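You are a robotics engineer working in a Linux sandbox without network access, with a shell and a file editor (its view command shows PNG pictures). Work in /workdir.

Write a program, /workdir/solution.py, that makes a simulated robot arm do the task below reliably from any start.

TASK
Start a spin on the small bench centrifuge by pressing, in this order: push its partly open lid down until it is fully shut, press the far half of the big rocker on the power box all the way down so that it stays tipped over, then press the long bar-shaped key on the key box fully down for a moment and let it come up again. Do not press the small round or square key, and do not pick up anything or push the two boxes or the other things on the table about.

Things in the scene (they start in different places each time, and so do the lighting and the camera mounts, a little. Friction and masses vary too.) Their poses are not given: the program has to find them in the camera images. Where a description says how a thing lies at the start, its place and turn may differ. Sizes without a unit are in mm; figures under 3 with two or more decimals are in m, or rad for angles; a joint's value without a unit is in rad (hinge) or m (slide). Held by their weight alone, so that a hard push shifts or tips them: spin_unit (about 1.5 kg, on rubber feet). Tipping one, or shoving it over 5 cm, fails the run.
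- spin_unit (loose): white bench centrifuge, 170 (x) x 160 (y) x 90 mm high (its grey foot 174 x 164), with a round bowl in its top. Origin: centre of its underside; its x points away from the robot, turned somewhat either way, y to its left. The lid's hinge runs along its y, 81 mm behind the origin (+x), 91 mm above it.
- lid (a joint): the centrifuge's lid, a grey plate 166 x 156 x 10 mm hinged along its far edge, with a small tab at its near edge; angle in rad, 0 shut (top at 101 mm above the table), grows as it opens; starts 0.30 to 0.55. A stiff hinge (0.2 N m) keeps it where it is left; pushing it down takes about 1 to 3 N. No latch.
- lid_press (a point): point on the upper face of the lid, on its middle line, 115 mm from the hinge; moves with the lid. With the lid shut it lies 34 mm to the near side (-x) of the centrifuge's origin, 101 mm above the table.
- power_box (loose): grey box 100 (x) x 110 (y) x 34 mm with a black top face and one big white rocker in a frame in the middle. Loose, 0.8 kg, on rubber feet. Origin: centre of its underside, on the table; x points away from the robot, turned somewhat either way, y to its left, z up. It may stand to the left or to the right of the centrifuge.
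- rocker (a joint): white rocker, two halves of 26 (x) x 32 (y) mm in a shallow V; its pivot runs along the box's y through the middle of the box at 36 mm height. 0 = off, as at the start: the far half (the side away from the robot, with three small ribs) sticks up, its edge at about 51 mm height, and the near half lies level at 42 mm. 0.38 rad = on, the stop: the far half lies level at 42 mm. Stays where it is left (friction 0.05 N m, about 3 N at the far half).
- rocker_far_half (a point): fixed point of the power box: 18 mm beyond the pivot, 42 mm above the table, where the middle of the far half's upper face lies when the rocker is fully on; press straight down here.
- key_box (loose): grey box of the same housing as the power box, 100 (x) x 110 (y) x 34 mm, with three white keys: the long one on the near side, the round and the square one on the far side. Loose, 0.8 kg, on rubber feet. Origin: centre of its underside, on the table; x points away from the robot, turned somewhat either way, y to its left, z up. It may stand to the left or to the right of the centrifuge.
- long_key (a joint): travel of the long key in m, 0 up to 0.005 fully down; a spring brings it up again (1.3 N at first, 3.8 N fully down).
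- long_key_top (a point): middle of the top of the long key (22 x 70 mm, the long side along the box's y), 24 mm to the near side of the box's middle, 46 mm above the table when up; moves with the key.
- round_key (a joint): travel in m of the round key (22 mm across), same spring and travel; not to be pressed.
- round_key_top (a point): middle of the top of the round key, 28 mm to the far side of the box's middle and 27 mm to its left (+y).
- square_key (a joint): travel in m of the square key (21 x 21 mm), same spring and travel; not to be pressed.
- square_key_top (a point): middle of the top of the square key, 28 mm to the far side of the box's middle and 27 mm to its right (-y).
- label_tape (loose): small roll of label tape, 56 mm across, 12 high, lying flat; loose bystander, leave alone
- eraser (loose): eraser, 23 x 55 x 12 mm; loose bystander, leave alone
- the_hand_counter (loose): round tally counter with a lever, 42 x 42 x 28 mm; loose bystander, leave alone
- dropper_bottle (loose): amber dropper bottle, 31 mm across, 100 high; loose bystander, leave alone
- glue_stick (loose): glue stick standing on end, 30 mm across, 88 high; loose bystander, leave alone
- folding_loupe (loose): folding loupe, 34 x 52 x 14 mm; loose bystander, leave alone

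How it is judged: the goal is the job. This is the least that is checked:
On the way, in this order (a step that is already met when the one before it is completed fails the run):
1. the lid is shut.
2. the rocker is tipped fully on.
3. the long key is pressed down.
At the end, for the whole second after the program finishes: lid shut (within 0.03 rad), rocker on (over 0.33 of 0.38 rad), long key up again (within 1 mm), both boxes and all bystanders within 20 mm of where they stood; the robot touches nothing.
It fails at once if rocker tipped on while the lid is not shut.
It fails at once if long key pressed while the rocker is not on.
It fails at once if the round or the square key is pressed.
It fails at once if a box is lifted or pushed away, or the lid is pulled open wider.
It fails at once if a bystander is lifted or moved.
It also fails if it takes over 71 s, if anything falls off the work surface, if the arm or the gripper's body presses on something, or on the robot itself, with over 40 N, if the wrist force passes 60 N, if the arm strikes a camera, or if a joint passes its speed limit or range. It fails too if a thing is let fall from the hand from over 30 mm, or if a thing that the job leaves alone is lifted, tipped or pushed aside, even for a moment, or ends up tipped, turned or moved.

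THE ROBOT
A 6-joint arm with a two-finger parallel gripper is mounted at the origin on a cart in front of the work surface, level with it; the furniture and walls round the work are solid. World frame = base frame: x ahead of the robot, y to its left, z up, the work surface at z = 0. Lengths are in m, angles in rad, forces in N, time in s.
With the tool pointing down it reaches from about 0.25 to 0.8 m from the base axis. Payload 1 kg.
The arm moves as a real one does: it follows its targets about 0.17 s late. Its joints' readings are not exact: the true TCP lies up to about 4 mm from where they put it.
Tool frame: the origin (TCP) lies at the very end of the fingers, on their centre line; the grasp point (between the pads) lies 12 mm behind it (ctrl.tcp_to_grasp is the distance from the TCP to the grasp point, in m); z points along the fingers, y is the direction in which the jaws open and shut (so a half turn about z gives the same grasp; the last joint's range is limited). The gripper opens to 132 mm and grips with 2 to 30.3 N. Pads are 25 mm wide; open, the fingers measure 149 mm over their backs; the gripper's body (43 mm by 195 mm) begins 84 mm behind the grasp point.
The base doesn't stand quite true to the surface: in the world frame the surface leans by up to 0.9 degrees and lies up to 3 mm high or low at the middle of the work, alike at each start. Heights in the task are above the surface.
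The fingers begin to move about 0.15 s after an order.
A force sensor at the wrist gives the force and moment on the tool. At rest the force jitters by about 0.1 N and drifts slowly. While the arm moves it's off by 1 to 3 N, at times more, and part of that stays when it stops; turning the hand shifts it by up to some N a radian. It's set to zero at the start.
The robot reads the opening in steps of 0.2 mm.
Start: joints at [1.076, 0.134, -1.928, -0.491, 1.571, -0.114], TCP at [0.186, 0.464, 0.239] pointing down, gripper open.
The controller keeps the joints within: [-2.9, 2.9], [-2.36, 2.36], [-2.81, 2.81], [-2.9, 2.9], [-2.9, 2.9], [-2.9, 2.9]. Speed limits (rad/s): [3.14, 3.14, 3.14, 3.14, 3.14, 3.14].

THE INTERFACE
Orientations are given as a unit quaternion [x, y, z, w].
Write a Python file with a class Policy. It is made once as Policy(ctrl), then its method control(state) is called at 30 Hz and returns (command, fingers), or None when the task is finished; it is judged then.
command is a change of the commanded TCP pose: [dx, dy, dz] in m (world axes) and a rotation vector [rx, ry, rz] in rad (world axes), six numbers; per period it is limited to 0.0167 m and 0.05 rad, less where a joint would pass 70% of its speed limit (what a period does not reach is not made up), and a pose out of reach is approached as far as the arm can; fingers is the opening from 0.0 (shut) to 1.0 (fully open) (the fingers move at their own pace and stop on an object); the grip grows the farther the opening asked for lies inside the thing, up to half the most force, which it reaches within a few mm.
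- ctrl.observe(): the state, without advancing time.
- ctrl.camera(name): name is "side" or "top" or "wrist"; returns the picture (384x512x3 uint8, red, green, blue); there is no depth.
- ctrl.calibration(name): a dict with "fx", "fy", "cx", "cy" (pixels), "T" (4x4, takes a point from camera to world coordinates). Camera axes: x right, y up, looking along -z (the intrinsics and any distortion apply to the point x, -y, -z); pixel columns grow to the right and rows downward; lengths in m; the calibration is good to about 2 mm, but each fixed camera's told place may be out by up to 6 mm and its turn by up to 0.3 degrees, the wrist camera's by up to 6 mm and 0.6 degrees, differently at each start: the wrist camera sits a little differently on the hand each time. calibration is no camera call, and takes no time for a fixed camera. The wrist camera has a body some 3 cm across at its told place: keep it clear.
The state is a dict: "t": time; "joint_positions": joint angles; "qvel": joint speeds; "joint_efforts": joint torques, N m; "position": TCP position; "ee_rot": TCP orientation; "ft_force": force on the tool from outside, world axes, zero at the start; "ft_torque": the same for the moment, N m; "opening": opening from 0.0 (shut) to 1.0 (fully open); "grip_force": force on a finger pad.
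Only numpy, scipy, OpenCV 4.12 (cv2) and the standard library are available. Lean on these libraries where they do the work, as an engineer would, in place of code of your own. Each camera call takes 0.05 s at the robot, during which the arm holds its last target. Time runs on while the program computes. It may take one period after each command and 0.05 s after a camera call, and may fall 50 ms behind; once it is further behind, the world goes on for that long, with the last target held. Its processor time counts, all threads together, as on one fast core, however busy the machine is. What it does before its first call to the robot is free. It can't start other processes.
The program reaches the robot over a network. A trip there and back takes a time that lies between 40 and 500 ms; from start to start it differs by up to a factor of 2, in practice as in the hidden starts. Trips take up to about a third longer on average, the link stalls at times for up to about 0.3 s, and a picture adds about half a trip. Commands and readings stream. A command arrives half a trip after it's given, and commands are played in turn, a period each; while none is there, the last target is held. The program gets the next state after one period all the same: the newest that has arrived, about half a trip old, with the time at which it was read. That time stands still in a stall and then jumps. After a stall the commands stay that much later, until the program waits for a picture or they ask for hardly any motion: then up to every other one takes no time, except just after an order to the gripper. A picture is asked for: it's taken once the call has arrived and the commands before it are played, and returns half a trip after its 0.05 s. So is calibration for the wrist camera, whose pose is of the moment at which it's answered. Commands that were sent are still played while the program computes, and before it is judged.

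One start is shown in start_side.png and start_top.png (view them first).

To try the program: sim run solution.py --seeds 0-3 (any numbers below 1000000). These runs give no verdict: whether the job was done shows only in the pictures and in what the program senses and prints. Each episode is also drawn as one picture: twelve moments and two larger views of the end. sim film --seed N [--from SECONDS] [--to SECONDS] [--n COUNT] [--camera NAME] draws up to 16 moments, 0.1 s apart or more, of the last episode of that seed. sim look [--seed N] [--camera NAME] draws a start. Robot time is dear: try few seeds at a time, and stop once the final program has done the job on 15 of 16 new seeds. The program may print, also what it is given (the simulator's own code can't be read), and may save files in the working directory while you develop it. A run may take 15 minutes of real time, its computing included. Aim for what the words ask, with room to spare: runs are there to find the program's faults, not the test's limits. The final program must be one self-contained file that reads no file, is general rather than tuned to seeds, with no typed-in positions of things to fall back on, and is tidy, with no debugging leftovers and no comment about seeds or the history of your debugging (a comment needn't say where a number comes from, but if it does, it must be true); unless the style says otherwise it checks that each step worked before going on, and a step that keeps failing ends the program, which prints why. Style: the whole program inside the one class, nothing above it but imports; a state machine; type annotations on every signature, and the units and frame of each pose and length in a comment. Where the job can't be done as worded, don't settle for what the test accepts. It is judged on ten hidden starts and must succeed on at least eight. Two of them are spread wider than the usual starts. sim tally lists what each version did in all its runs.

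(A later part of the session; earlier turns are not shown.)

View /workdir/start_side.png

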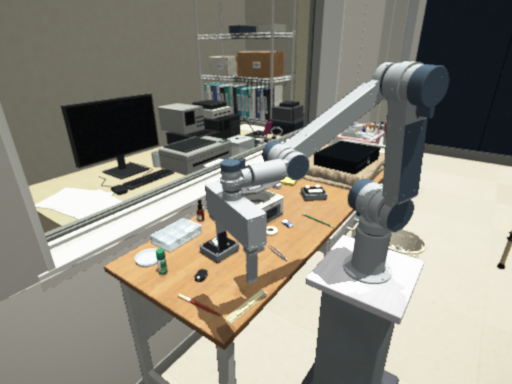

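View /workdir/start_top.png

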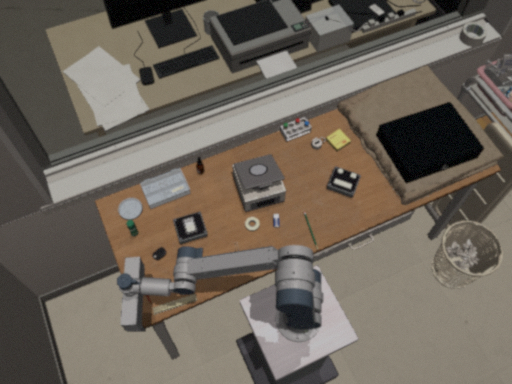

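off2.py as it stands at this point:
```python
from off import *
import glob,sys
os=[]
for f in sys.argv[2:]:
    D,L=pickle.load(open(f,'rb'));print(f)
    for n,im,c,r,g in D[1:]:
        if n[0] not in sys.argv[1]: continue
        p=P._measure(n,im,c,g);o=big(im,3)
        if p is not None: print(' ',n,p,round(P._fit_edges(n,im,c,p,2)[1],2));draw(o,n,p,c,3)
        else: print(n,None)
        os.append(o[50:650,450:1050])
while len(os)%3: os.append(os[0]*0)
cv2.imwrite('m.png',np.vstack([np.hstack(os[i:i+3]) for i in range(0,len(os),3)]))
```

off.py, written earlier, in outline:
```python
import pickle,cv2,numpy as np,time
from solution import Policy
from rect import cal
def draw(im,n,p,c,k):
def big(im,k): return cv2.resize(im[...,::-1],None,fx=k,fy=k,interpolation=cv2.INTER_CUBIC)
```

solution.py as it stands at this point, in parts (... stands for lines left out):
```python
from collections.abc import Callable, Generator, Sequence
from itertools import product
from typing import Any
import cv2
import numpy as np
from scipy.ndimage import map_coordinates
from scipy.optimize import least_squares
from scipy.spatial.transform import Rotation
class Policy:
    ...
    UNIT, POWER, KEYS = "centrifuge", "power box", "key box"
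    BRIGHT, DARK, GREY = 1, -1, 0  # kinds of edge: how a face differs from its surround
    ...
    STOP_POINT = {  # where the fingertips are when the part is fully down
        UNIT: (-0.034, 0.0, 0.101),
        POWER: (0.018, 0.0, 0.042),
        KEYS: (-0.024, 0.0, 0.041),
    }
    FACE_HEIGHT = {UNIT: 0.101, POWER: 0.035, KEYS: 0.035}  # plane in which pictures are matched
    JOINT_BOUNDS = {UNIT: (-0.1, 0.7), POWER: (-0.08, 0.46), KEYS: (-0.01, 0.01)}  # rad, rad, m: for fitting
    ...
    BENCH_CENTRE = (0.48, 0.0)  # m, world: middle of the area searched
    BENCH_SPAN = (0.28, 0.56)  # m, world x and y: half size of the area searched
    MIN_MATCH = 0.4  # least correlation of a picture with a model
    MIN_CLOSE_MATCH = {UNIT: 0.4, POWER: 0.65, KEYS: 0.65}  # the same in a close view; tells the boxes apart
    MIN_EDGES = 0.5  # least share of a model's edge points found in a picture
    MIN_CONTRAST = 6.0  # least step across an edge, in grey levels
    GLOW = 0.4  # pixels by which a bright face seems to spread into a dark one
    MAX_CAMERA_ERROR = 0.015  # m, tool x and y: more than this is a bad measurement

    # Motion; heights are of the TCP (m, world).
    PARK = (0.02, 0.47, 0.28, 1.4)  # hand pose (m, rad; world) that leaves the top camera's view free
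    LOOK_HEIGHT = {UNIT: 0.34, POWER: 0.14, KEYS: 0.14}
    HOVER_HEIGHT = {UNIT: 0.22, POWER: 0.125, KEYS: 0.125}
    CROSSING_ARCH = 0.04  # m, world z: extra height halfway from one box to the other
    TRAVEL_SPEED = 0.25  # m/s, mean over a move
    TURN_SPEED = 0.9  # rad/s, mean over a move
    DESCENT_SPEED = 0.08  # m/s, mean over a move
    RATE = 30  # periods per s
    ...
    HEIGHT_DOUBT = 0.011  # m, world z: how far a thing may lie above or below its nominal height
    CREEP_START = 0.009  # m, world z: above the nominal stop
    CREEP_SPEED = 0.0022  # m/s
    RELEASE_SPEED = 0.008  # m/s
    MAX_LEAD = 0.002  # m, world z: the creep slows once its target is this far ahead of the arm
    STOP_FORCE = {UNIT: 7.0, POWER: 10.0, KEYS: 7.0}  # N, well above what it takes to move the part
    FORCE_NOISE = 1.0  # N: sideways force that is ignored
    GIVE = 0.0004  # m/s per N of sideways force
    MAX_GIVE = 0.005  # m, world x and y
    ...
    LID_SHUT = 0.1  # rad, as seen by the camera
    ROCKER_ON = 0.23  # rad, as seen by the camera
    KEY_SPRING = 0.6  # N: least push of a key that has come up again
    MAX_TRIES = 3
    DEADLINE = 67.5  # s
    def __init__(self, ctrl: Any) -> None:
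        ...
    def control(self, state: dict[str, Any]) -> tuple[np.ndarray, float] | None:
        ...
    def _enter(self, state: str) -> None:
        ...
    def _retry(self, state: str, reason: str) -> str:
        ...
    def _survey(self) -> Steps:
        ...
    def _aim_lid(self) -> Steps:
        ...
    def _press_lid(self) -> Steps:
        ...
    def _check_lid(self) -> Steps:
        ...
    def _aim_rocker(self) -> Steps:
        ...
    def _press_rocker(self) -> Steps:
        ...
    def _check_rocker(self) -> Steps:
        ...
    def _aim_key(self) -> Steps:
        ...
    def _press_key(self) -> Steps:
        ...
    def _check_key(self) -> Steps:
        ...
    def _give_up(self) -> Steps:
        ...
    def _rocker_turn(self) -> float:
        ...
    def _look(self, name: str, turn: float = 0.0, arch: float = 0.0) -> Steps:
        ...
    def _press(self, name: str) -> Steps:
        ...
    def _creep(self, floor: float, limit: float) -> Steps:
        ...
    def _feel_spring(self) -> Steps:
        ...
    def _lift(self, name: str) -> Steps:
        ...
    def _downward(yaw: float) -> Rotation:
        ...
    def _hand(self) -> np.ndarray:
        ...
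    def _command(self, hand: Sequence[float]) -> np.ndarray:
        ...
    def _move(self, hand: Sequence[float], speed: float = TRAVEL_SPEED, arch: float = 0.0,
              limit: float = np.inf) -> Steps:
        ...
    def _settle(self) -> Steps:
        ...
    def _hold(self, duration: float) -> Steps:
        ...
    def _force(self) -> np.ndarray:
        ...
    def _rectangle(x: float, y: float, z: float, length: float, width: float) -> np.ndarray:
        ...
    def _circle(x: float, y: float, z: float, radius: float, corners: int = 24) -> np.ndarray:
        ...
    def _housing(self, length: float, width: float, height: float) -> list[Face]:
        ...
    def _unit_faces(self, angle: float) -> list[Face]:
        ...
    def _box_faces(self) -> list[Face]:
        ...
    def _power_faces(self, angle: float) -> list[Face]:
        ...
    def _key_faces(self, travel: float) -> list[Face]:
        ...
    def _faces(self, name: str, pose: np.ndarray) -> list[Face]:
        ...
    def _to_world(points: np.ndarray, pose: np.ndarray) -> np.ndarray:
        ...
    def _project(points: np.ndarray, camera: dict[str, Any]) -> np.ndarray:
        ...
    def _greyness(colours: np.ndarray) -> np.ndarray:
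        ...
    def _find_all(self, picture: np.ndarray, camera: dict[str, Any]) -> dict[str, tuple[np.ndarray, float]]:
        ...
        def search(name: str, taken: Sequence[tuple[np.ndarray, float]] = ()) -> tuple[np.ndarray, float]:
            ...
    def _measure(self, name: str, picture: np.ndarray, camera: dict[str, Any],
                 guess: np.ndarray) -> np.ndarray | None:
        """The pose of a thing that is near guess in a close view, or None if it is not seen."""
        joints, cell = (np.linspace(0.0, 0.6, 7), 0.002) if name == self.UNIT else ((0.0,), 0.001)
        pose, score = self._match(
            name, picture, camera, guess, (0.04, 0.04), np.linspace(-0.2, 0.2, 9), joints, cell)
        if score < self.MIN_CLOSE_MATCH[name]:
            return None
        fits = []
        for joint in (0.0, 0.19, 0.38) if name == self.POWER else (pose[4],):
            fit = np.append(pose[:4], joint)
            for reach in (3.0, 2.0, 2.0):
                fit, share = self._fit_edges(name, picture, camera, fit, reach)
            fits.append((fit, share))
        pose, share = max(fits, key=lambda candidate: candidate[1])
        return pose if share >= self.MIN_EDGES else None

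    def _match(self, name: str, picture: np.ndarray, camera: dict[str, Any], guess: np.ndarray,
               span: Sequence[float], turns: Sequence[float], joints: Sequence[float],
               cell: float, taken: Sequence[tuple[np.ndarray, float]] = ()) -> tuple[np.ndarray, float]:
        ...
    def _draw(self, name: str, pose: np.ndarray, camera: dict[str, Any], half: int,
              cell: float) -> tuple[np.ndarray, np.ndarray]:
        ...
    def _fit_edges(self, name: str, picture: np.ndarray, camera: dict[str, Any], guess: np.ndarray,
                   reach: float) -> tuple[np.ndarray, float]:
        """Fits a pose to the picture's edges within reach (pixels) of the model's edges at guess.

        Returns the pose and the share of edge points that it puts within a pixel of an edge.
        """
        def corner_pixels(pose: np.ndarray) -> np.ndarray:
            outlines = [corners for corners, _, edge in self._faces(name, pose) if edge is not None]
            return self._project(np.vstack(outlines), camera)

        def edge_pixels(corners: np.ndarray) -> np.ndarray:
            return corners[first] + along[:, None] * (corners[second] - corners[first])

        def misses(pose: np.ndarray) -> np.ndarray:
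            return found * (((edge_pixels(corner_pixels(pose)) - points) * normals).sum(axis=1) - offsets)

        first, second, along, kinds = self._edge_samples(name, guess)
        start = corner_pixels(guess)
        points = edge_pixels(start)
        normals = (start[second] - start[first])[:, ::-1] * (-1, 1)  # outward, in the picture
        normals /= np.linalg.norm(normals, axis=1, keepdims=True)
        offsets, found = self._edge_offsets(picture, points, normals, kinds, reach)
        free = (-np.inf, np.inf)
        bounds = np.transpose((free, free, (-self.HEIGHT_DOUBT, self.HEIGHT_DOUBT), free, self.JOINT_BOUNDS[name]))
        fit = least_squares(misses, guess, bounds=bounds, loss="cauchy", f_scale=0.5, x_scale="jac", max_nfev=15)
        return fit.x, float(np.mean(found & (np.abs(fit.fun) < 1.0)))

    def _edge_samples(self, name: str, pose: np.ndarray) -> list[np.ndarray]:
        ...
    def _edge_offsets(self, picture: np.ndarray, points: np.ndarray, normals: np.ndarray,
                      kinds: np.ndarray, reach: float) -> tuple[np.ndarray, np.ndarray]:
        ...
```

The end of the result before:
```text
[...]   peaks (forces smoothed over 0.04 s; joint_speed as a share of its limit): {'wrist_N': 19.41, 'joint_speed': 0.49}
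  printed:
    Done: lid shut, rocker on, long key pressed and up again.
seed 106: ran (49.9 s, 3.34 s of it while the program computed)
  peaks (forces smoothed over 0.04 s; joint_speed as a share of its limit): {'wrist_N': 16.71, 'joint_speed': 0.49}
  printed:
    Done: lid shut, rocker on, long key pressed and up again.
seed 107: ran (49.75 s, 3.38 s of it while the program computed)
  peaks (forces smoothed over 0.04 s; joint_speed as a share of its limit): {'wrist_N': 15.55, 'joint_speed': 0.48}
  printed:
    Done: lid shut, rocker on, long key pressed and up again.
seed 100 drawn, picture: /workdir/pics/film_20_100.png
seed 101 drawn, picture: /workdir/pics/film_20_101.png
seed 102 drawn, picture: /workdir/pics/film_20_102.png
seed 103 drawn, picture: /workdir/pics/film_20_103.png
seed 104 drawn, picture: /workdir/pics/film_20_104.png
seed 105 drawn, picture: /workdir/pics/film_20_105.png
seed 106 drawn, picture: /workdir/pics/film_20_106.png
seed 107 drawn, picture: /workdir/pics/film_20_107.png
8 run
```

```bash
cd /workdir; sim tally; md5sum solution.py; ls -t pics | head -20; python3 -c "
import cv2,numpy as np
ims=[cv2.resize(cv2.imread(f'pics/film_20_{i}.png')[675:],None,fx=.8,fy=.8,interpolation=cv2.INTER_AREA) for i in range(100,108)]
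cv2.imwrite('m.png',np.vstack([np.hstack(ims[i:i+2]) for i in (0,2,4,6)]))"
```

View /workdir/m.png

```text
version 1, probe0.py: 1 runs, on seeds 0; peak wrist force 1 N, highest fall 0 mm, largest shift of a thing to be left alone 0 mm
version 2, probe1.py: 1 runs, on seeds 0; peak wrist force 22 N, highest fall 0 mm, largest shift of a thing to be left alone 0 mm
version 3, dev.py: 3 runs, on seeds 1-3; peak wrist force 20 N, highest fall 0 mm, largest shift of a thing to be left alone 0 mm
version 4, dev.py: 4 runs, on seeds 3-6; peak wrist force 22 N, highest fall 0 mm, largest shift of a thing to be left alone 1 mm
version 5, dev.py: 3 runs, on seeds 3,7-8; peak wrist force 26 N, highest fall 0 mm, largest shift of a thing to be left alone 0 mm
version 6, solution.py as it stands: 8 runs, on seeds 100-107; peak wrist force 19 N, highest fall 0 mm, largest shift of a thing to be left alone 1 mm
4507a7e6bbf73645af111393d2528fff  solution.py
film_20_107.png
film_20_106.png
film_20_105.png
film_20_104.png
film_20_103.png
film_20_102.png
film_20_101.png
film_20_100.png
film_12_8.png
film_12_7.png
film_12_3.png
film_9_6.png
film_9_5.png
film_9_4.png
film_9_3.png
film_5_3.png
film_5_2.png
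film_5_1.png
film_2_0.png
film_1_0.png
```

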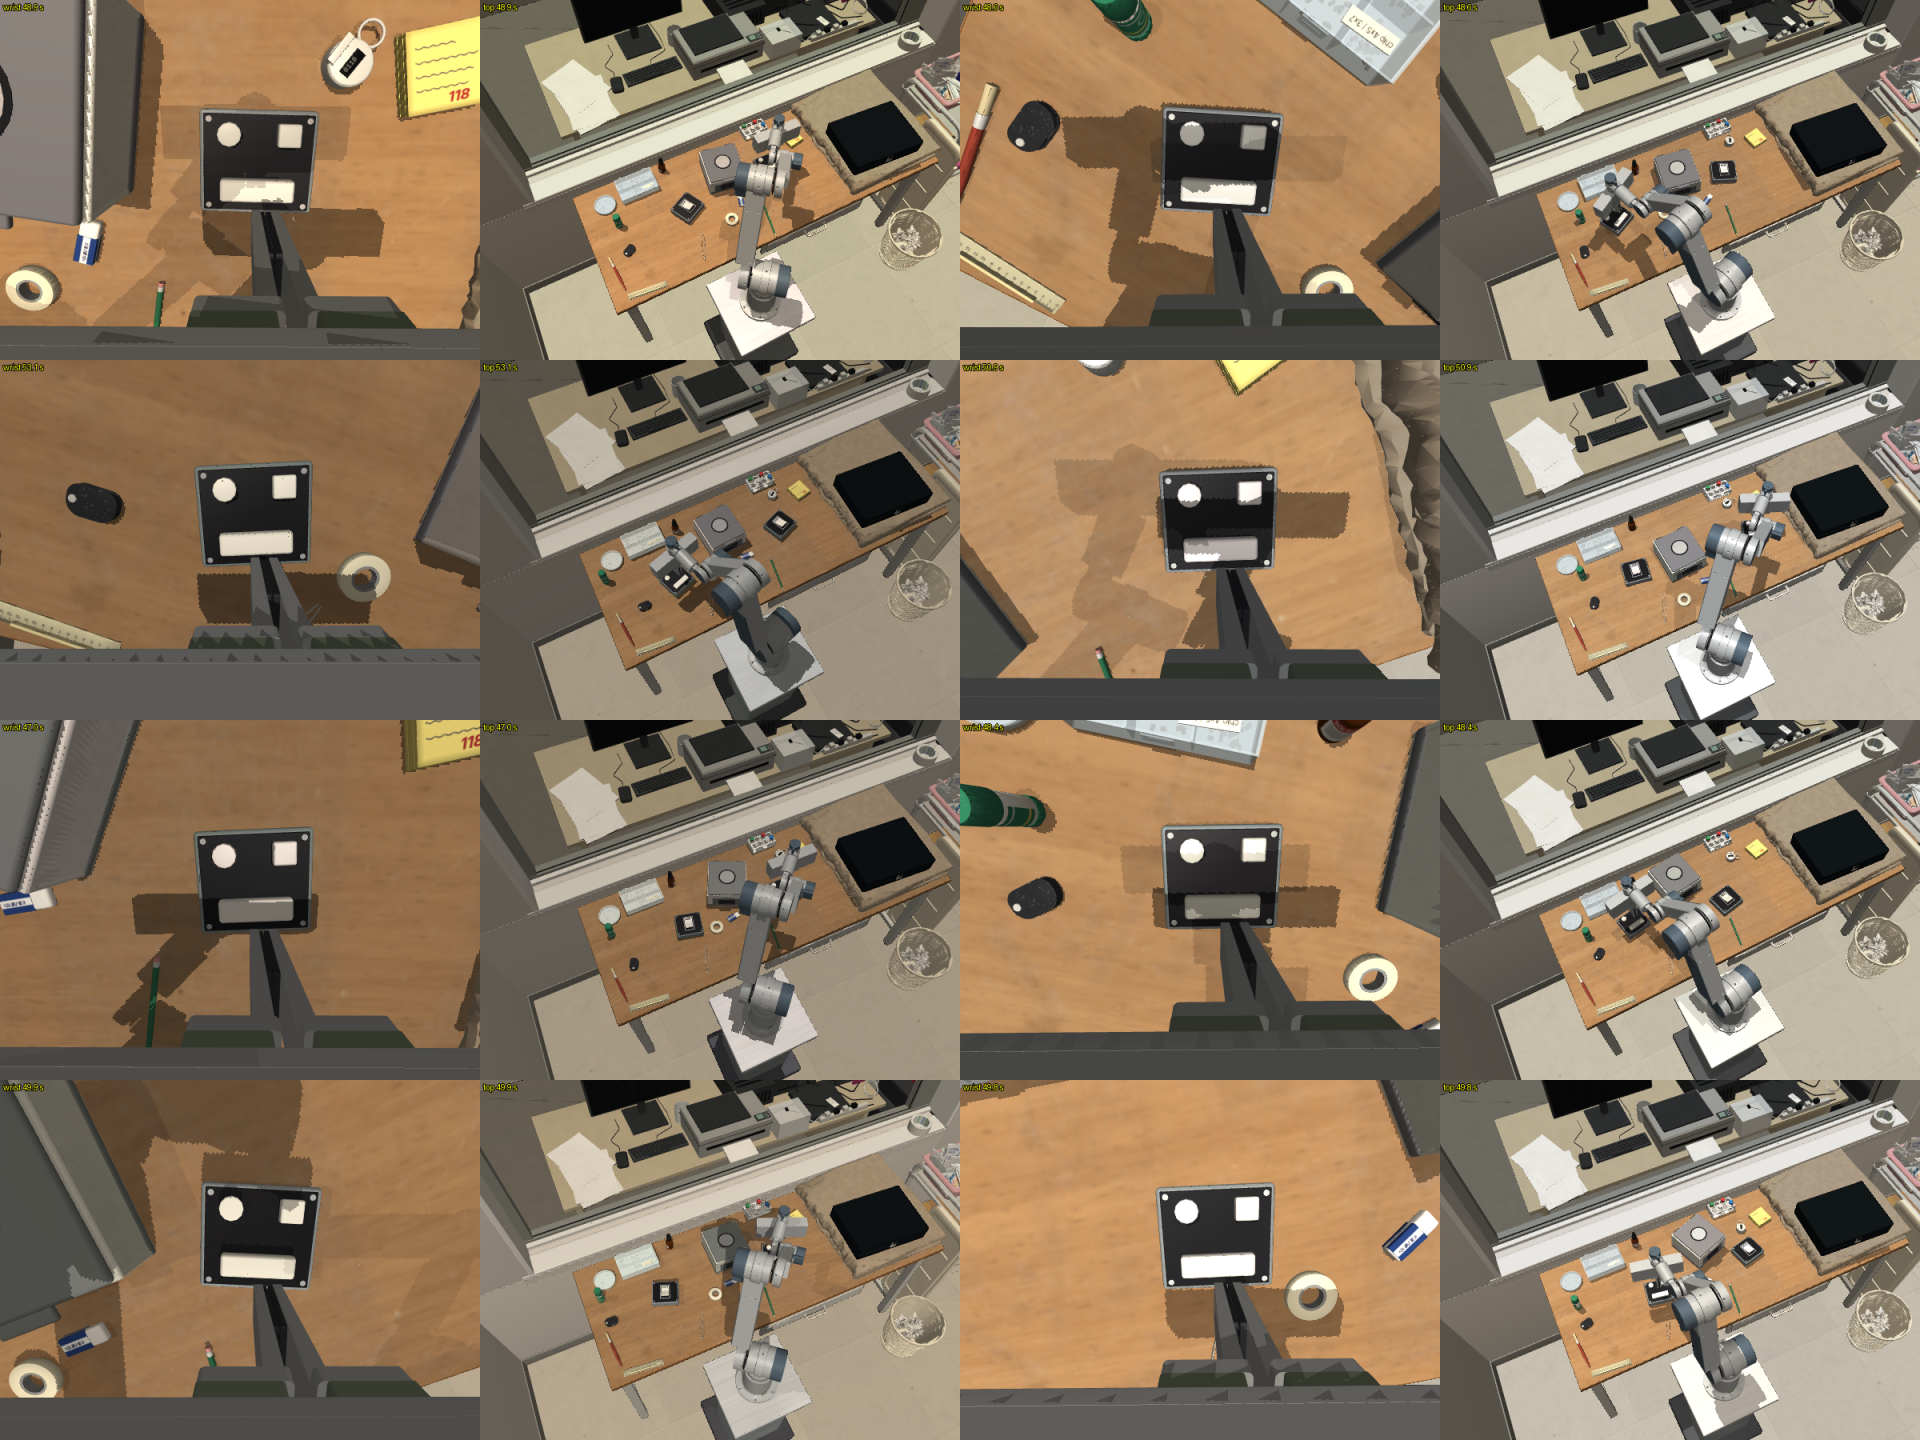

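```bash
cd /workdir; md5sum solution.py; sim tally | tail -1; sim film --seed 103 --from 26 --to 48 --n 16 --camera wrist; ls pics | grep -q _108 || sim run solution.py --seeds 108-115
```

```text
4507a7e6bbf73645af111393d2528fff  solution.py
version 6, solution.py as it stands: 8 runs, on seeds 100-107; peak wrist force 19 N, highest fall 0 mm, largest shift of a thing to be left alone 1 mm
picture: /workdir/pics/part_0_103.png
seed 108: ran (50.6 s, 3.34 s of it while the program computed)
  peaks (forces smoothed over 0.04 s; joint_speed as a share of its limit): {'wrist_N': 12.88, 'joint_speed': 0.48}
  printed:
    Done: lid shut, rocker on, long key pressed and up again.
seed 109: ran (49.63 s, 3.4 s of it while the program computed)
  peaks (forces smoothed over 0.04 s; joint_speed as a share of its limit): {'wrist_N': 16.23, 'joint_speed': 0.47}
  printed:
    Done: lid shut, rocker on, long key pressed and up again.
seed 110: ran (48.88 s, 3.4 s of it while the program computed)
  peaks (forces smoothed over 0.04 s; joint_speed as a share of its limit): {'wrist_N': 17.72, 'joint_speed': 0.47}
  printed:
    Done: lid shut, rocker on, long key pressed and up again.
seed 111: ran (49.67 s, 3.37 s of it while the program computed)
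  peaks (forces smoothed over 0.04 s; joint_speed as a share of its limit): {'wrist_N': 19.21, 'joint_speed': 0.47}
  printed:
    Done: lid shut, rocker on, long key pressed and up again.
seed 112: ran (47.12 s, 3.32 s of it while the program computed)
  peaks (forces smoothed over 0.04 s; joint_speed as a share of its limit): {'wrist_N': 17.81, 'joint_speed': 0.47}
  printed:
    Done: lid shut, rocker on, long key pressed and up again.
seed 113: ran (52.91 s, 3.47 s of it while the program computed)
  peaks (forces smoothed over 0.04 s; joint_speed as a share of its limit): {'wrist_N': 12.6, 'joint_speed': 0.48}
  printed:
    Done: lid shut, rocker on, long key pressed and up again.
seed 114: ran (50.08 s, 3.42 s of it while the program computed)
  peaks (forces smoothed over 0.04 s; joint_speed as a share of its limit): {'wrist_N': 15.08, 'joint_speed': 0.47}
  printed:
    Done: lid shut, rocker on, long key pressed and up again.
seed 115: ran (68.14 s, 4.13 s of it while the program computed)
  peaks (forces smoothed over 0.04 s; joint_speed as a share of its limit): {'wrist_N': 18.27, 'joint_speed': 0.48}
  printed:
    Trying again: the rocker is tipped by only -0.08 rad.
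    Done: lid shut, rocker on, long key pressed and up again.
seed 108 drawn, picture: /workdir/pics/film_28_108.png
seed 109 drawn, picture: /workdir/pics/film_28_109.png
seed 110 drawn, picture: /workdir/pics/film_28_110.png
seed 111 drawn, picture: /workdir/pics/film_28_111.png
seed 112 drawn, picture: /workdir/pics/film_28_112.png
seed 113 drawn, picture: /workdir/pics/film_28_113.png
seed 114 drawn, picture: /workdir/pics/film_28_114.png
seed 115 drawn, picture: /workdir/pics/film_28_115.png
8 run
```

```bash
cd /workdir; sim film --seed 115 --from 21 --to 52 --n 16 --camera wrist; cp $(ls -t pics/part_*_115.png | head -1) f.png; cat solution.py tail.py > dev.py; sim run dev.py --seeds 115; F=$(ls -t d/r*.pk|head -1); echo $F; python3 off2.py p $F
```

View /workdir/f.png

View /workdir/m.png

View /workdir/pics/part_0_103.png

```text
picture: /workdir/pics/part_1_115.png
seed 115: ran (68.26 s, 4.09 s of it while the program computed)
  peaks (forces smoothed over 0.04 s; joint_speed as a share of its limit): {'wrist_N': 18.86, 'joint_speed': 0.48}
  printed:
    tag 10033
    [ 0.552 -0.072  0.4    0.35 ] 0.85; [ 0.36  -0.344  0.2    0.   ] 0.91; [0.508 0.176 0.1   0.   ] 0.90;
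      aim_lid [ 0.5646 -0.0642 -0.0047  0.4964  0.287 ] 0.80 0.82
       stop True [ 0.5351 -0.0799  0.1017] [-7.2935  0.992  10.2788] [0. 0. 0.]
      check_lid [ 0.5642 -0.0645 -0.0009  0.4947  0.0173] 0.72 0.73
      aim_rocker [ 0.3716 -0.3415 -0.011   0.1657 -0.0221] 0.90 0.96
      aim_rocker [ 0.3704 -0.3478 -0.011   0.1655 -0.0167] 0.91 0.98
       stop True [ 0.3882 -0.3403  0.0386] [-4.7772  9.5269 15.4637] [ 0.0042 -0.0018  0.    ]
      check_rocker [ 0.3717 -0.3454 -0.001   0.1657 -0.08  ] 0.90 0.67
    Trying again: the rocker is tipped by only -0.08 rad.
      aim_rocker [ 0.3719 -0.342  -0.011   0.1662  0.3669] 0.89 0.95
      aim_rocker [ 0.3716 -0.3456 -0.0014  0.1657 -0.08  ] 0.90 0.72
       stop True [ 0.3882 -0.3403  0.0386] [-4.7045  5.4951 12.7429] [ 0.0022 -0.0013  0.    ]
      check_rocker [ 0.37   -0.3477 -0.011   0.1659  0.3303] 0.90 0.95
      aim_key [ 0.5186  0.1814 -0.0078  0.0971 -0.0018] 0.93 0.97
       stop True [0.4932 0.1783 0.0415] [-7.0809 -0.8088 13.9935] [ 0.0022 -0.0013  0.    ]
       spring 1.92
    Done: lid shut, rocker on, long key pressed and up again.
    survey@0.0 aim_lid@1.4 press_lid@7.2 check_lid@17.1 aim_rocker@18.3 press_rocker@23.8 check_rocker@34.8 aim_rocker@35.9 press_rocker@41.4 check_rocker@52.2 aim_key@53.4 press_key@56.3 check_key@64.3 done@66.9
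seed 115 drawn, picture: /workdir/pics/film_29_115.png
1 run
d/r10033.pk
d/r10033.pk
  power box [ 0.3716 -0.3415 -0.011   0.1657 -0.0221] 0.95
  power box [ 0.3704 -0.3478 -0.011   0.1655 -0.0167] 0.97
  power box [ 0.3717 -0.3454 -0.001   0.1657 -0.08  ] 0.67
  power box [ 0.3719 -0.342  -0.011   0.1662  0.3669] 0.95
  power box [ 0.3716 -0.3456 -0.0014  0.1657 -0.08  ] 0.72
  power box [ 0.37   -0.3477 -0.011   0.1659  0.3303] 0.95
```

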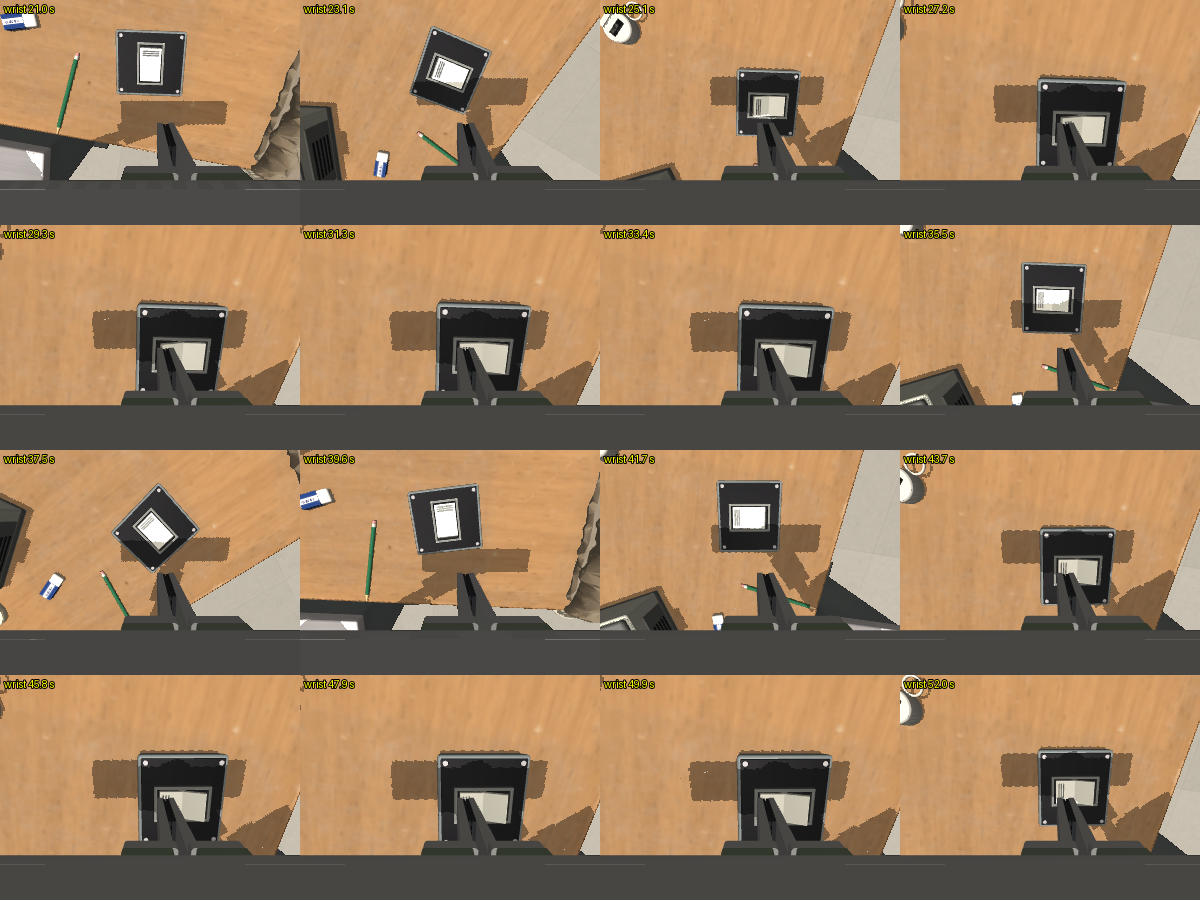

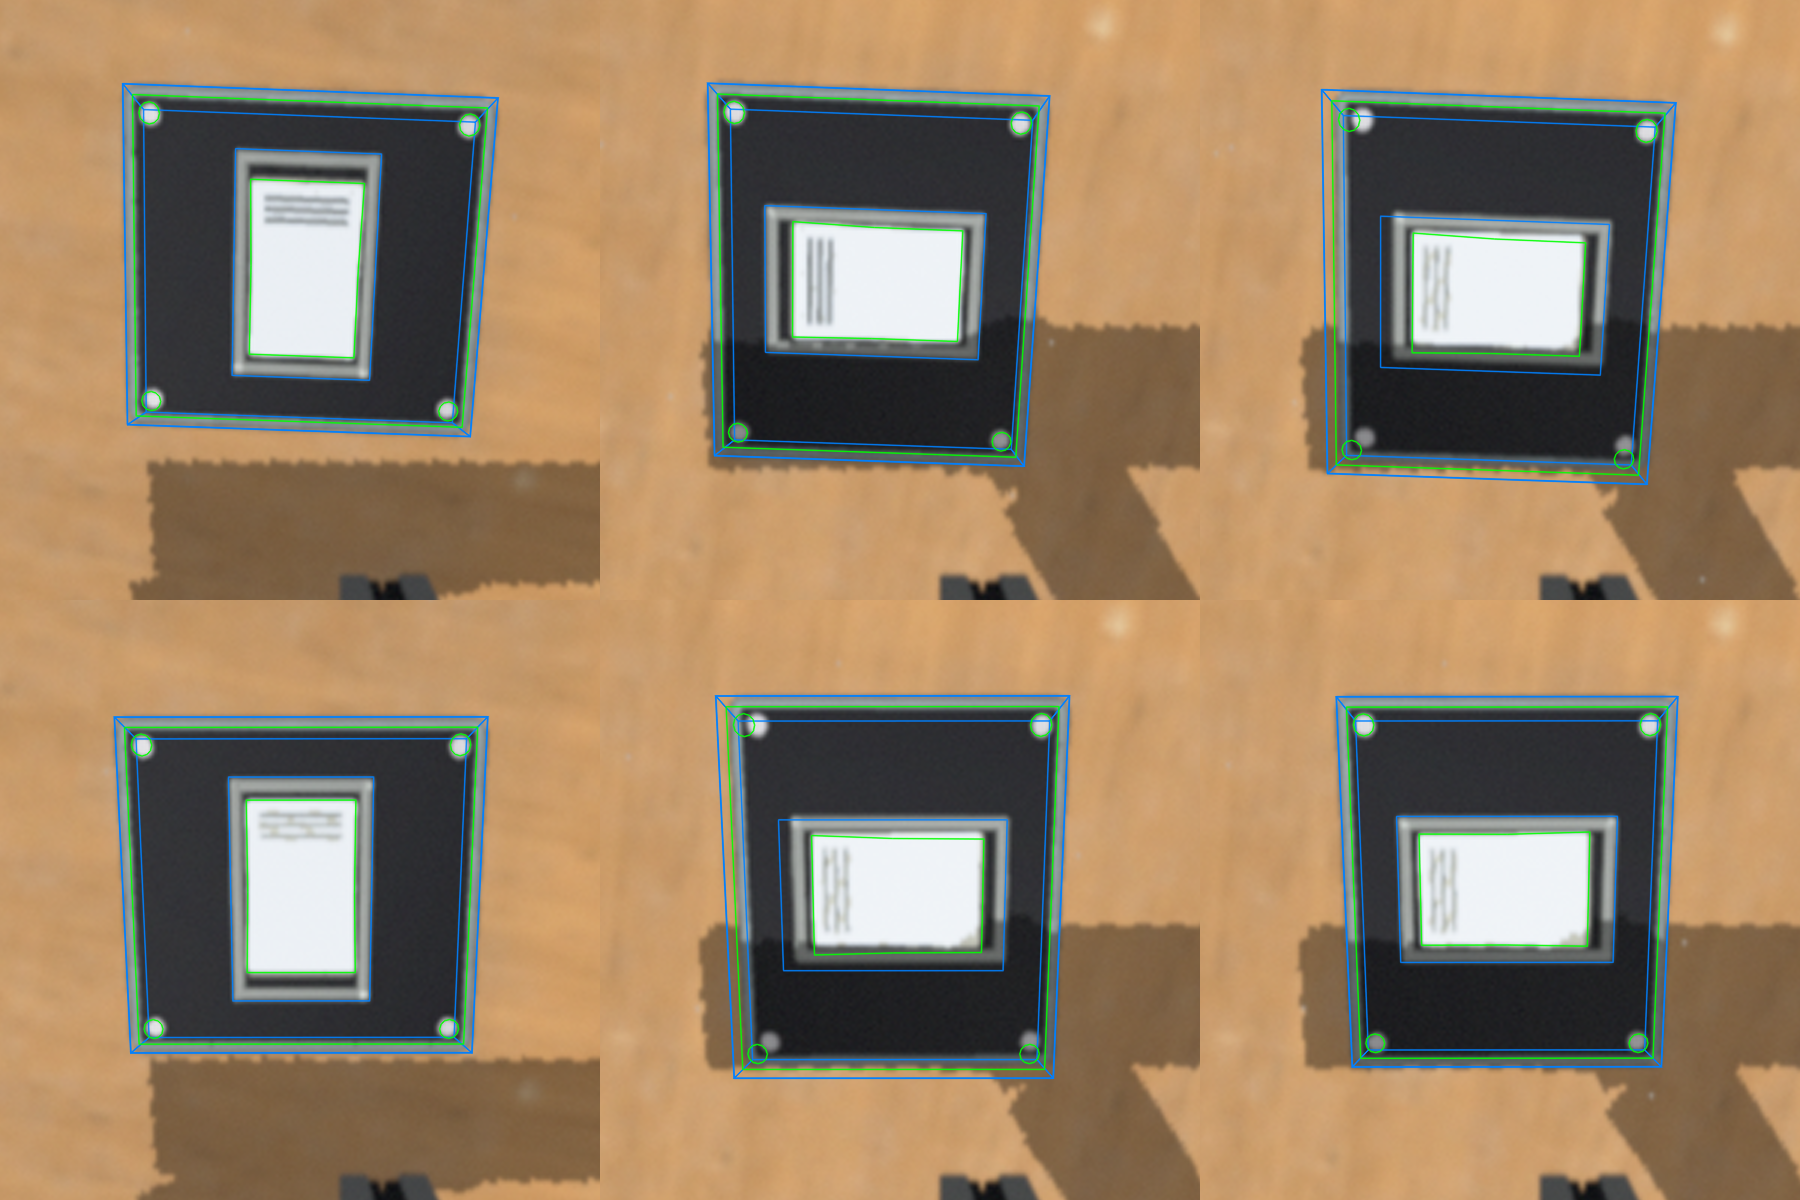

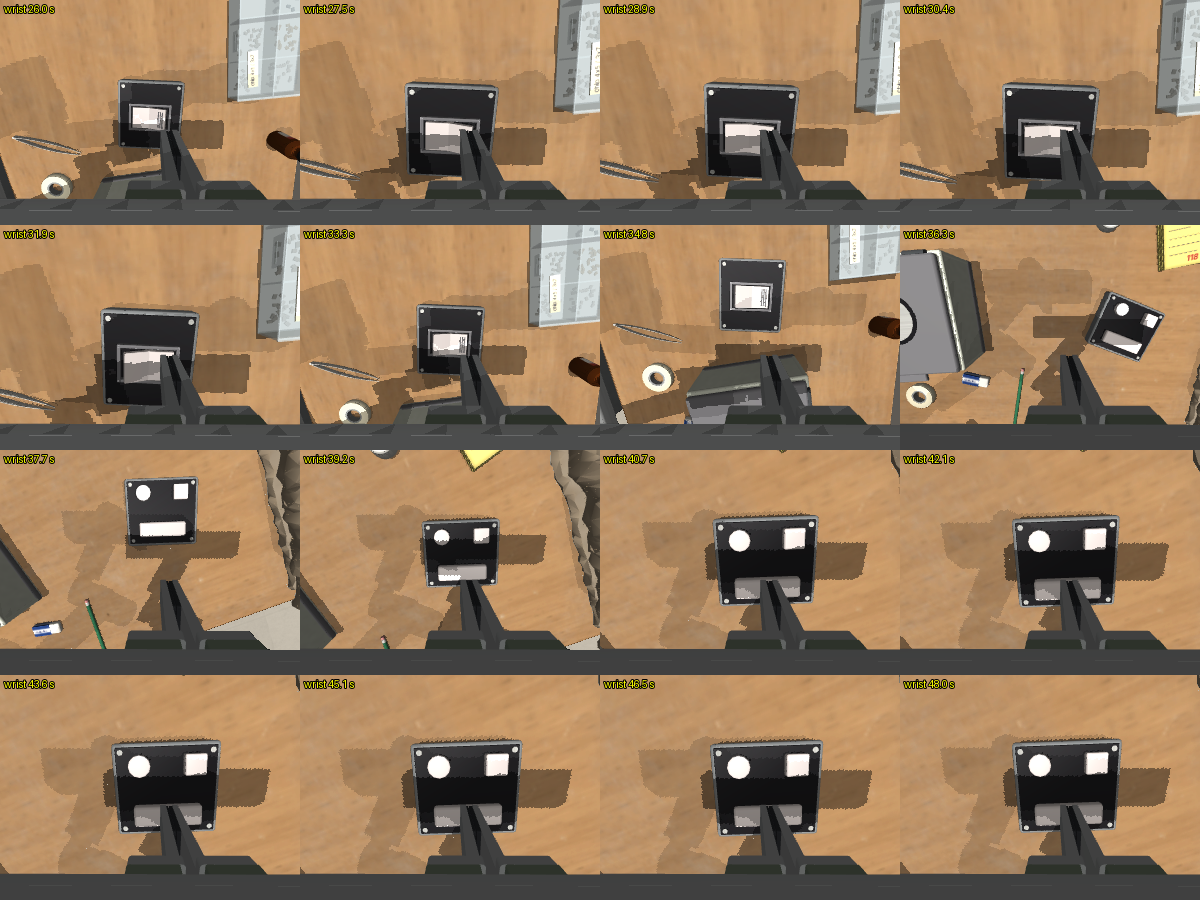

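```bash
cd /workdir; md5sum solution.py; cat > s3.py <<'E'
from off import *
import glob
from multiprocessing import Pool
def one(f):
    rng=np.random.default_rng(0);D,L=pickle.load(open(f,'rb'));out=[];cnt={}
    for n,im,c,p,g in D[1:]:
        cnt[n]=cnt.get(n,0)+1
        lab=n+(' after' if cnt[n]>(2 if n==P.POWER else 1) else ' before')
        for dz in (-.005,0,.005,.009):
            c2=dict(c);c2['T']=np.array(c['T']);c2['T'][2,3]+=dz;t=time.process_time()
            q=P._measure(n,im,c2,g+rng.uniform(-1,1,5)*[.01,.01,0,.05,0]);t=time.process_time()-t
            out.append((lab,)+((np.nan,np.nan,t) if q is None else (q[4],P._fit_edges(n,im,c2,q,2)[1],t)))
    return out
R=sum(Pool(4).map(one,sorted(glob.glob('d/r*.pk'))),[])
for l in sorted({r[0] for r in R}):
    a=np.array([r[1:] for r in R if r[0]==l]);print(l,len(a),'none',np.isnan(a[:,0]).sum(),'joint,share,cpu min',np.nanmin(a,0),'max',np.nanmax(a,0))
E
echo BEFORE; python3 s3.py; python3 - <<'E'
s=open('solution.py').read()
def rep(a,b):
    global s
    assert s.count(a)==1,a
    s=s.replace(a,b)
rep('''        joints, cell = (np.linspace(0.0, 0.6, 7), 0.002) if name == self.UNIT else ((0.0,), 0.001)
''','''        joints = {self.UNIT: np.linspace(0.0, 0.6, 7), self.POWER: (0.0, 0.38), self.KEYS: (0.0,)}[name]
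        cell = 0.002 if name == self.UNIT else 0.001  # m, world x and y
''')
rep('''        for joint in (0.0, 0.19, 0.38) if name == self.POWER else (pose[4],):
            fit = np.append(pose[:4], joint)
''','''        for z, joint in product(self.FIT_HEIGHTS, joints if name == self.POWER else (pose[4],)):
            fit = np.array([pose[0], pose[1], z, pose[3], joint])
''')
rep("(-self.HEIGHT_DOUBT, self.HEIGHT_DOUBT), free","self.HEIGHT_BOUNDS, free")
rep("    MAX_CAMERA_ERROR =","""    FIT_HEIGHTS = (-0.012, -0.004, 0.004)  # m, world z: starts of a fit, as the camera's height is inexact
    HEIGHT_BOUNDS = (-0.02, 0.014)  # m, world z: where a fit may put a thing's origin
    MAX_CAMERA_ERROR =""")
open('solution.py','w').write(s)
E
echo AFTER; python3 s3.py
```

```text
4507a7e6bbf73645af111393d2528fff  solution.py
BEFORE
centrifuge after 32 none 0 joint,share,cpu min [0.0177 0.6774 0.4069] max [0.0637 0.776  0.4456]
centrifuge before 32 none 0 joint,share,cpu min [0.2869 0.7581 0.4094] max [0.5231 0.888  0.4427]
key box after 20 none 0 joint,share,cpu min [-0.0023  0.8909  0.0941] max [0.005  0.9783 0.1088]
key box before 32 none 0 joint,share,cpu min [-0.002   0.8587  0.0933] max [0.0051 0.9783 0.1153]
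power box after 44 none 0 joint,share,cpu min [-0.08    0.5773  0.1293] max [0.3846 1.     0.2282]
power box before 64 none 1 joint,share,cpu min [-0.0679  0.4864  0.1358] max [0.3895 1.     0.2496]
AFTER
centrifuge after 32 none 0 joint,share,cpu min [0.0147 0.6694 0.466 ] max [0.045  0.848  0.5868]
centrifuge before 32 none 0 joint,share,cpu min [0.2868 0.752  0.4777] max [0.5213 0.888  0.5886]
key box after 20 none 0 joint,share,cpu min [-0.0022  0.8982  0.1627] max [0.0038 0.9783 0.1904]
key box before 32 none 0 joint,share,cpu min [-0.0021  0.8587  0.1646] max [0.0012 0.9783 0.1987]
power box after 44 none 0 joint,share,cpu min [0.3082 0.9636 0.3036] max [0.389  1.     0.3946]
power box before 64 none 0 joint,share,cpu min [-0.068   0.9045  0.2897] max [0.0089 1.     0.4095]
```

```bash
cd /workdir; grep -c FIT_HEIGHTS solution.py; sim tally | tail -2; sim run solution.py --seeds 115,200-207
```

```text
2
version 7, dev.py: 1 runs, on seeds 115; peak wrist force 19 N, highest fall 0 mm, largest shift of a thing to be left alone 0 mm
The program as it stands hasn't run.
seed 115: ran (51.34 s, 4.17 s of it while the program computed)
  peaks (forces smoothed over 0.04 s; joint_speed as a share of its limit): {'wrist_N': 18.09, 'joint_speed': 0.48}
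  printed:
    Done: lid shut, rocker on, long key pressed and up again.
seed 200: ran (49.98 s, 3.92 s of it while the program computed)
  peaks (forces smoothed over 0.04 s; joint_speed as a share of its limit): {'wrist_N': 13.66, 'joint_speed': 0.47}
  printed:
    Done: lid shut, rocker on, long key pressed and up again.
seed 201: ran (49.69 s, 3.88 s of it while the program computed)
  peaks (forces smoothed over 0.04 s; joint_speed as a share of its limit): {'wrist_N': 16.77, 'joint_speed': 0.47}
  printed:
    Done: lid shut, rocker on, long key pressed and up again.
seed 202: ran (49.83 s, 3.94 s of it while the program computed)
  peaks (forces smoothed over 0.04 s; joint_speed as a share of its limit): {'wrist_N': 17.8, 'joint_speed': 0.48}
  printed:
    Done: lid shut, rocker on, long key pressed and up again.
seed 203: ran (47.36 s, 3.99 s of it while the program computed)
  peaks (forces smoothed over 0.04 s; joint_speed as a share of its limit): {'wrist_N': 15.85, 'joint_speed': 0.45}
  printed:
    Done: lid shut, rocker on, long key pressed and up again.
seed 204: ran (52.33 s, 4.08 s of it while the program computed)
  peaks (forces smoothed over 0.04 s; joint_speed as a share of its limit): {'wrist_N': 15.5, 'joint_speed': 0.47}
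  printed:
    Done: lid shut, rocker on, long key pressed and up again.
seed 205: ran (50.26 s, 4.34 s of it while the program computed)
  peaks (forces smoothed over 0.04 s; joint_speed as a share of its limit): {'wrist_N': 17.65, 'joint_speed': 0.49}
  printed:
    Done: lid shut, rocker on, long key pressed and up again.
seed 206: ran (48.46 s, 4.14 s of it while the program computed)
  peaks (forces smoothed over 0.04 s; joint_speed as a share of its limit): {'wrist_N': 16.04, 'joint_speed': 0.48}
  printed:
    Done: lid shut, rocker on, long key pressed and up again.
seed 207: ran (48.48 s, 4.05 s of it while the program computed)
  peaks (forces smoothed over 0.04 s; joint_speed as a share of its limit): {'wrist_N': 14.44, 'joint_speed': 0.48}
  printed:
    Done: lid shut, rocker on, long key pressed and up again.
seed 115 drawn, picture: /workdir/pics/film_38_115.png
seed 200 drawn, picture: /workdir/pics/film_38_200.png
seed 201 drawn, picture: /workdir/pics/film_38_201.png
seed 202 drawn, picture: /workdir/pics/film_38_202.png
seed 203 drawn, picture: /workdir/pics/film_38_203.png
seed 204 drawn, picture: /workdir/pics/film_38_204.png
seed 205 drawn, picture: /workdir/pics/film_38_205.png
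seed 206 drawn, picture: /workdir/pics/film_38_206.png
seed 207 drawn, picture: /workdir/pics/film_38_207.png
9 run
```

```bash
cd /workdir; sim run solution.py --seeds 208-215 | grep -v drawn; sim tally; python3 -c "
import cv2,numpy as np,glob
ims=[cv2.resize(cv2.imread(glob.glob(f'pics/film_*_{i}.png')[0])[790:1040,700:1060],None,fx=1.3,fy=1.3,interpolation=cv2.INTER_CUBIC) for i in range(200,216)]
cv2.imwrite('m.png',np.vstack([np.hstack(ims[i:i+4]) for i in (0,4,8,12)]))"; grep -niE "seed|open\(|pickle|debug" solution.py
```

View /workdir/m.png

```text
seed 208: ran (55.18 s, 4.12 s of it while the program computed)
  peaks (forces smoothed over 0.04 s; joint_speed as a share of its limit): {'wrist_N': 16.05, 'joint_speed': 0.47}
  printed:
    Done: lid shut, rocker on, long key pressed and up again.
seed 209: ran (52.08 s, 3.84 s of it while the program computed)
  peaks (forces smoothed over 0.04 s; joint_speed as a share of its limit): {'wrist_N': 16.0, 'joint_speed': 0.48}
  printed:
    Done: lid shut, rocker on, long key pressed and up again.
seed 210: ran (52.52 s, 4.08 s of it while the program computed)
  peaks (forces smoothed over 0.04 s; joint_speed as a share of its limit): {'wrist_N': 14.29, 'joint_speed': 0.48}
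  printed:
    Done: lid shut, rocker on, long key pressed and up again.
seed 211: ran (51.06 s, 3.88 s of it while the program computed)
  peaks (forces smoothed over 0.04 s; joint_speed as a share of its limit): {'wrist_N': 14.16, 'joint_speed': 0.48}
  printed:
    Done: lid shut, rocker on, long key pressed and up again.
seed 212: ran (50.02 s, 3.97 s of it while the program computed)
  peaks (forces smoothed over 0.04 s; joint_speed as a share of its limit): {'wrist_N': 15.3, 'joint_speed': 0.48}
  printed:
    Done: lid shut, rocker on, long key pressed and up again.
seed 213: ran (54.3 s, 4.04 s of it while the program computed)
  peaks (forces smoothed over 0.04 s; joint_speed as a share of its limit): {'wrist_N': 13.16, 'joint_speed': 0.48}
  printed:
    Done: lid shut, rocker on, long key pressed and up again.
seed 214: ran (51.11 s, 4.04 s of it while the program computed)
  peaks (forces smoothed over 0.04 s; joint_speed as a share of its limit): {'wrist_N': 19.7, 'joint_speed': 0.49}
  printed:
    Done: lid shut, rocker on, long key pressed and up again.
seed 215: ran (51.76 s, 4.06 s of it while the program computed)
  peaks (forces smoothed over 0.04 s; joint_speed as a share of its limit): {'wrist_N': 16.97, 'joint_speed': 0.47}
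  printed:
    Done: lid shut, rocker on, long key pressed and up again.
8 run
version 1, probe0.py: 1 runs, on seeds 0; peak wrist force 1 N, highest fall 0 mm, largest shift of a thing to be left alone 0 mm
version 2, probe1.py: 1 runs, on seeds 0; peak wrist force 22 N, highest fall 0 mm, largest shift of a thing to be left alone 0 mm
version 3, dev.py: 3 runs, on seeds 1-3; peak wrist force 20 N, highest fall 0 mm, largest shift of a thing to be left alone 0 mm
version 4, dev.py: 4 runs, on seeds 3-6; peak wrist force 22 N, highest fall 0 mm, largest shift of a thing to be left alone 1 mm
version 5, dev.py: 3 runs, on seeds 3,7-8; peak wrist force 26 N, highest fall 0 mm, largest shift of a thing to be left alone 0 mm
version 6, solution.py: 16 runs, on seeds 100-115; peak wrist force 19 N, highest fall 0 mm, largest shift of a thing to be left alone 1 mm
version 7, dev.py: 1 runs, on seeds 115; peak wrist force 19 N, highest fall 0 mm, largest shift of a thing to be left alone 0 mm
version 8, solution.py as it stands: 17 runs, on seeds 115,200-215; peak wrist force 20 N, highest fall 0 mm, largest shift of a thing to be left alone 2 mm
```

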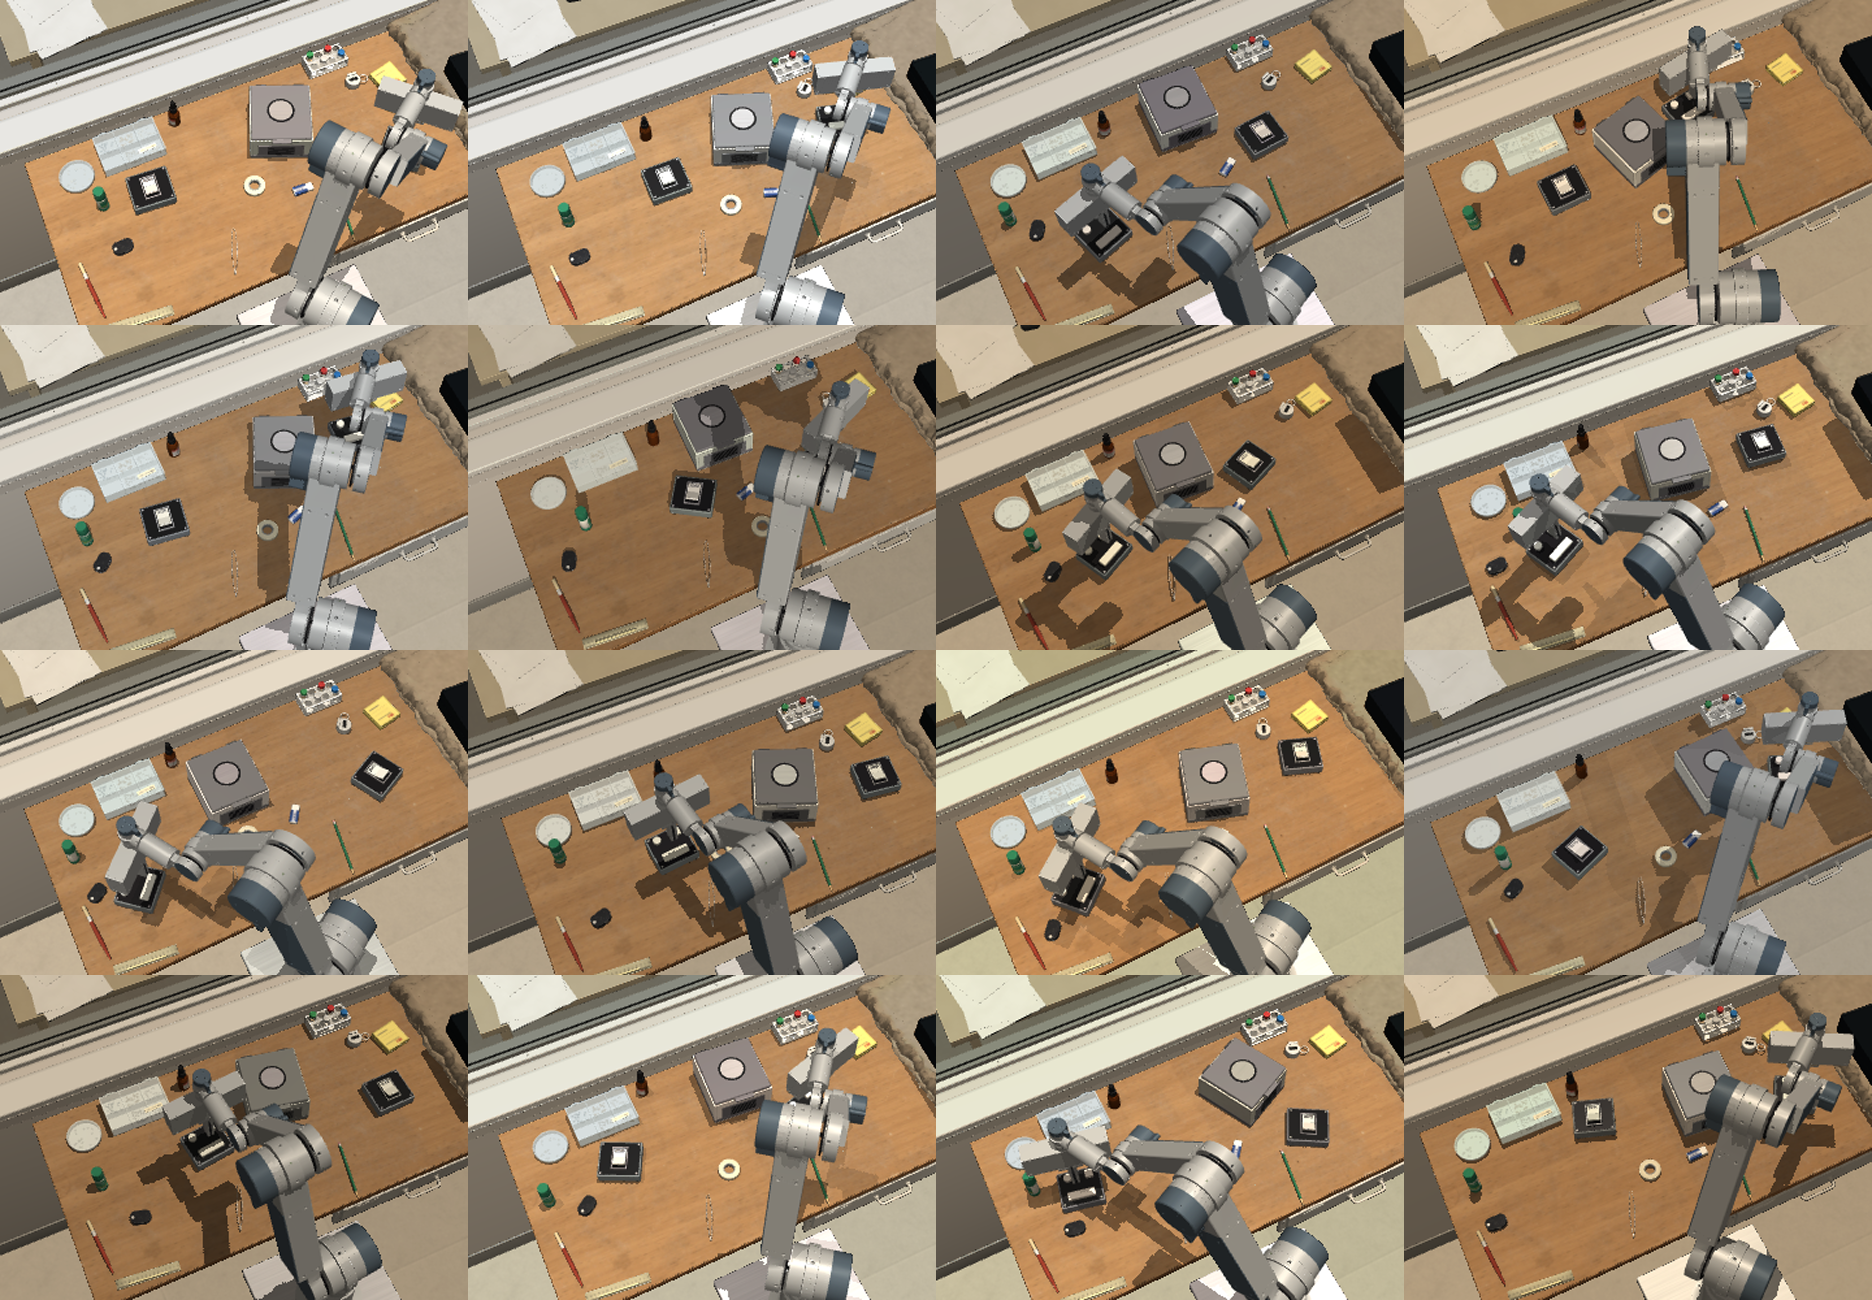

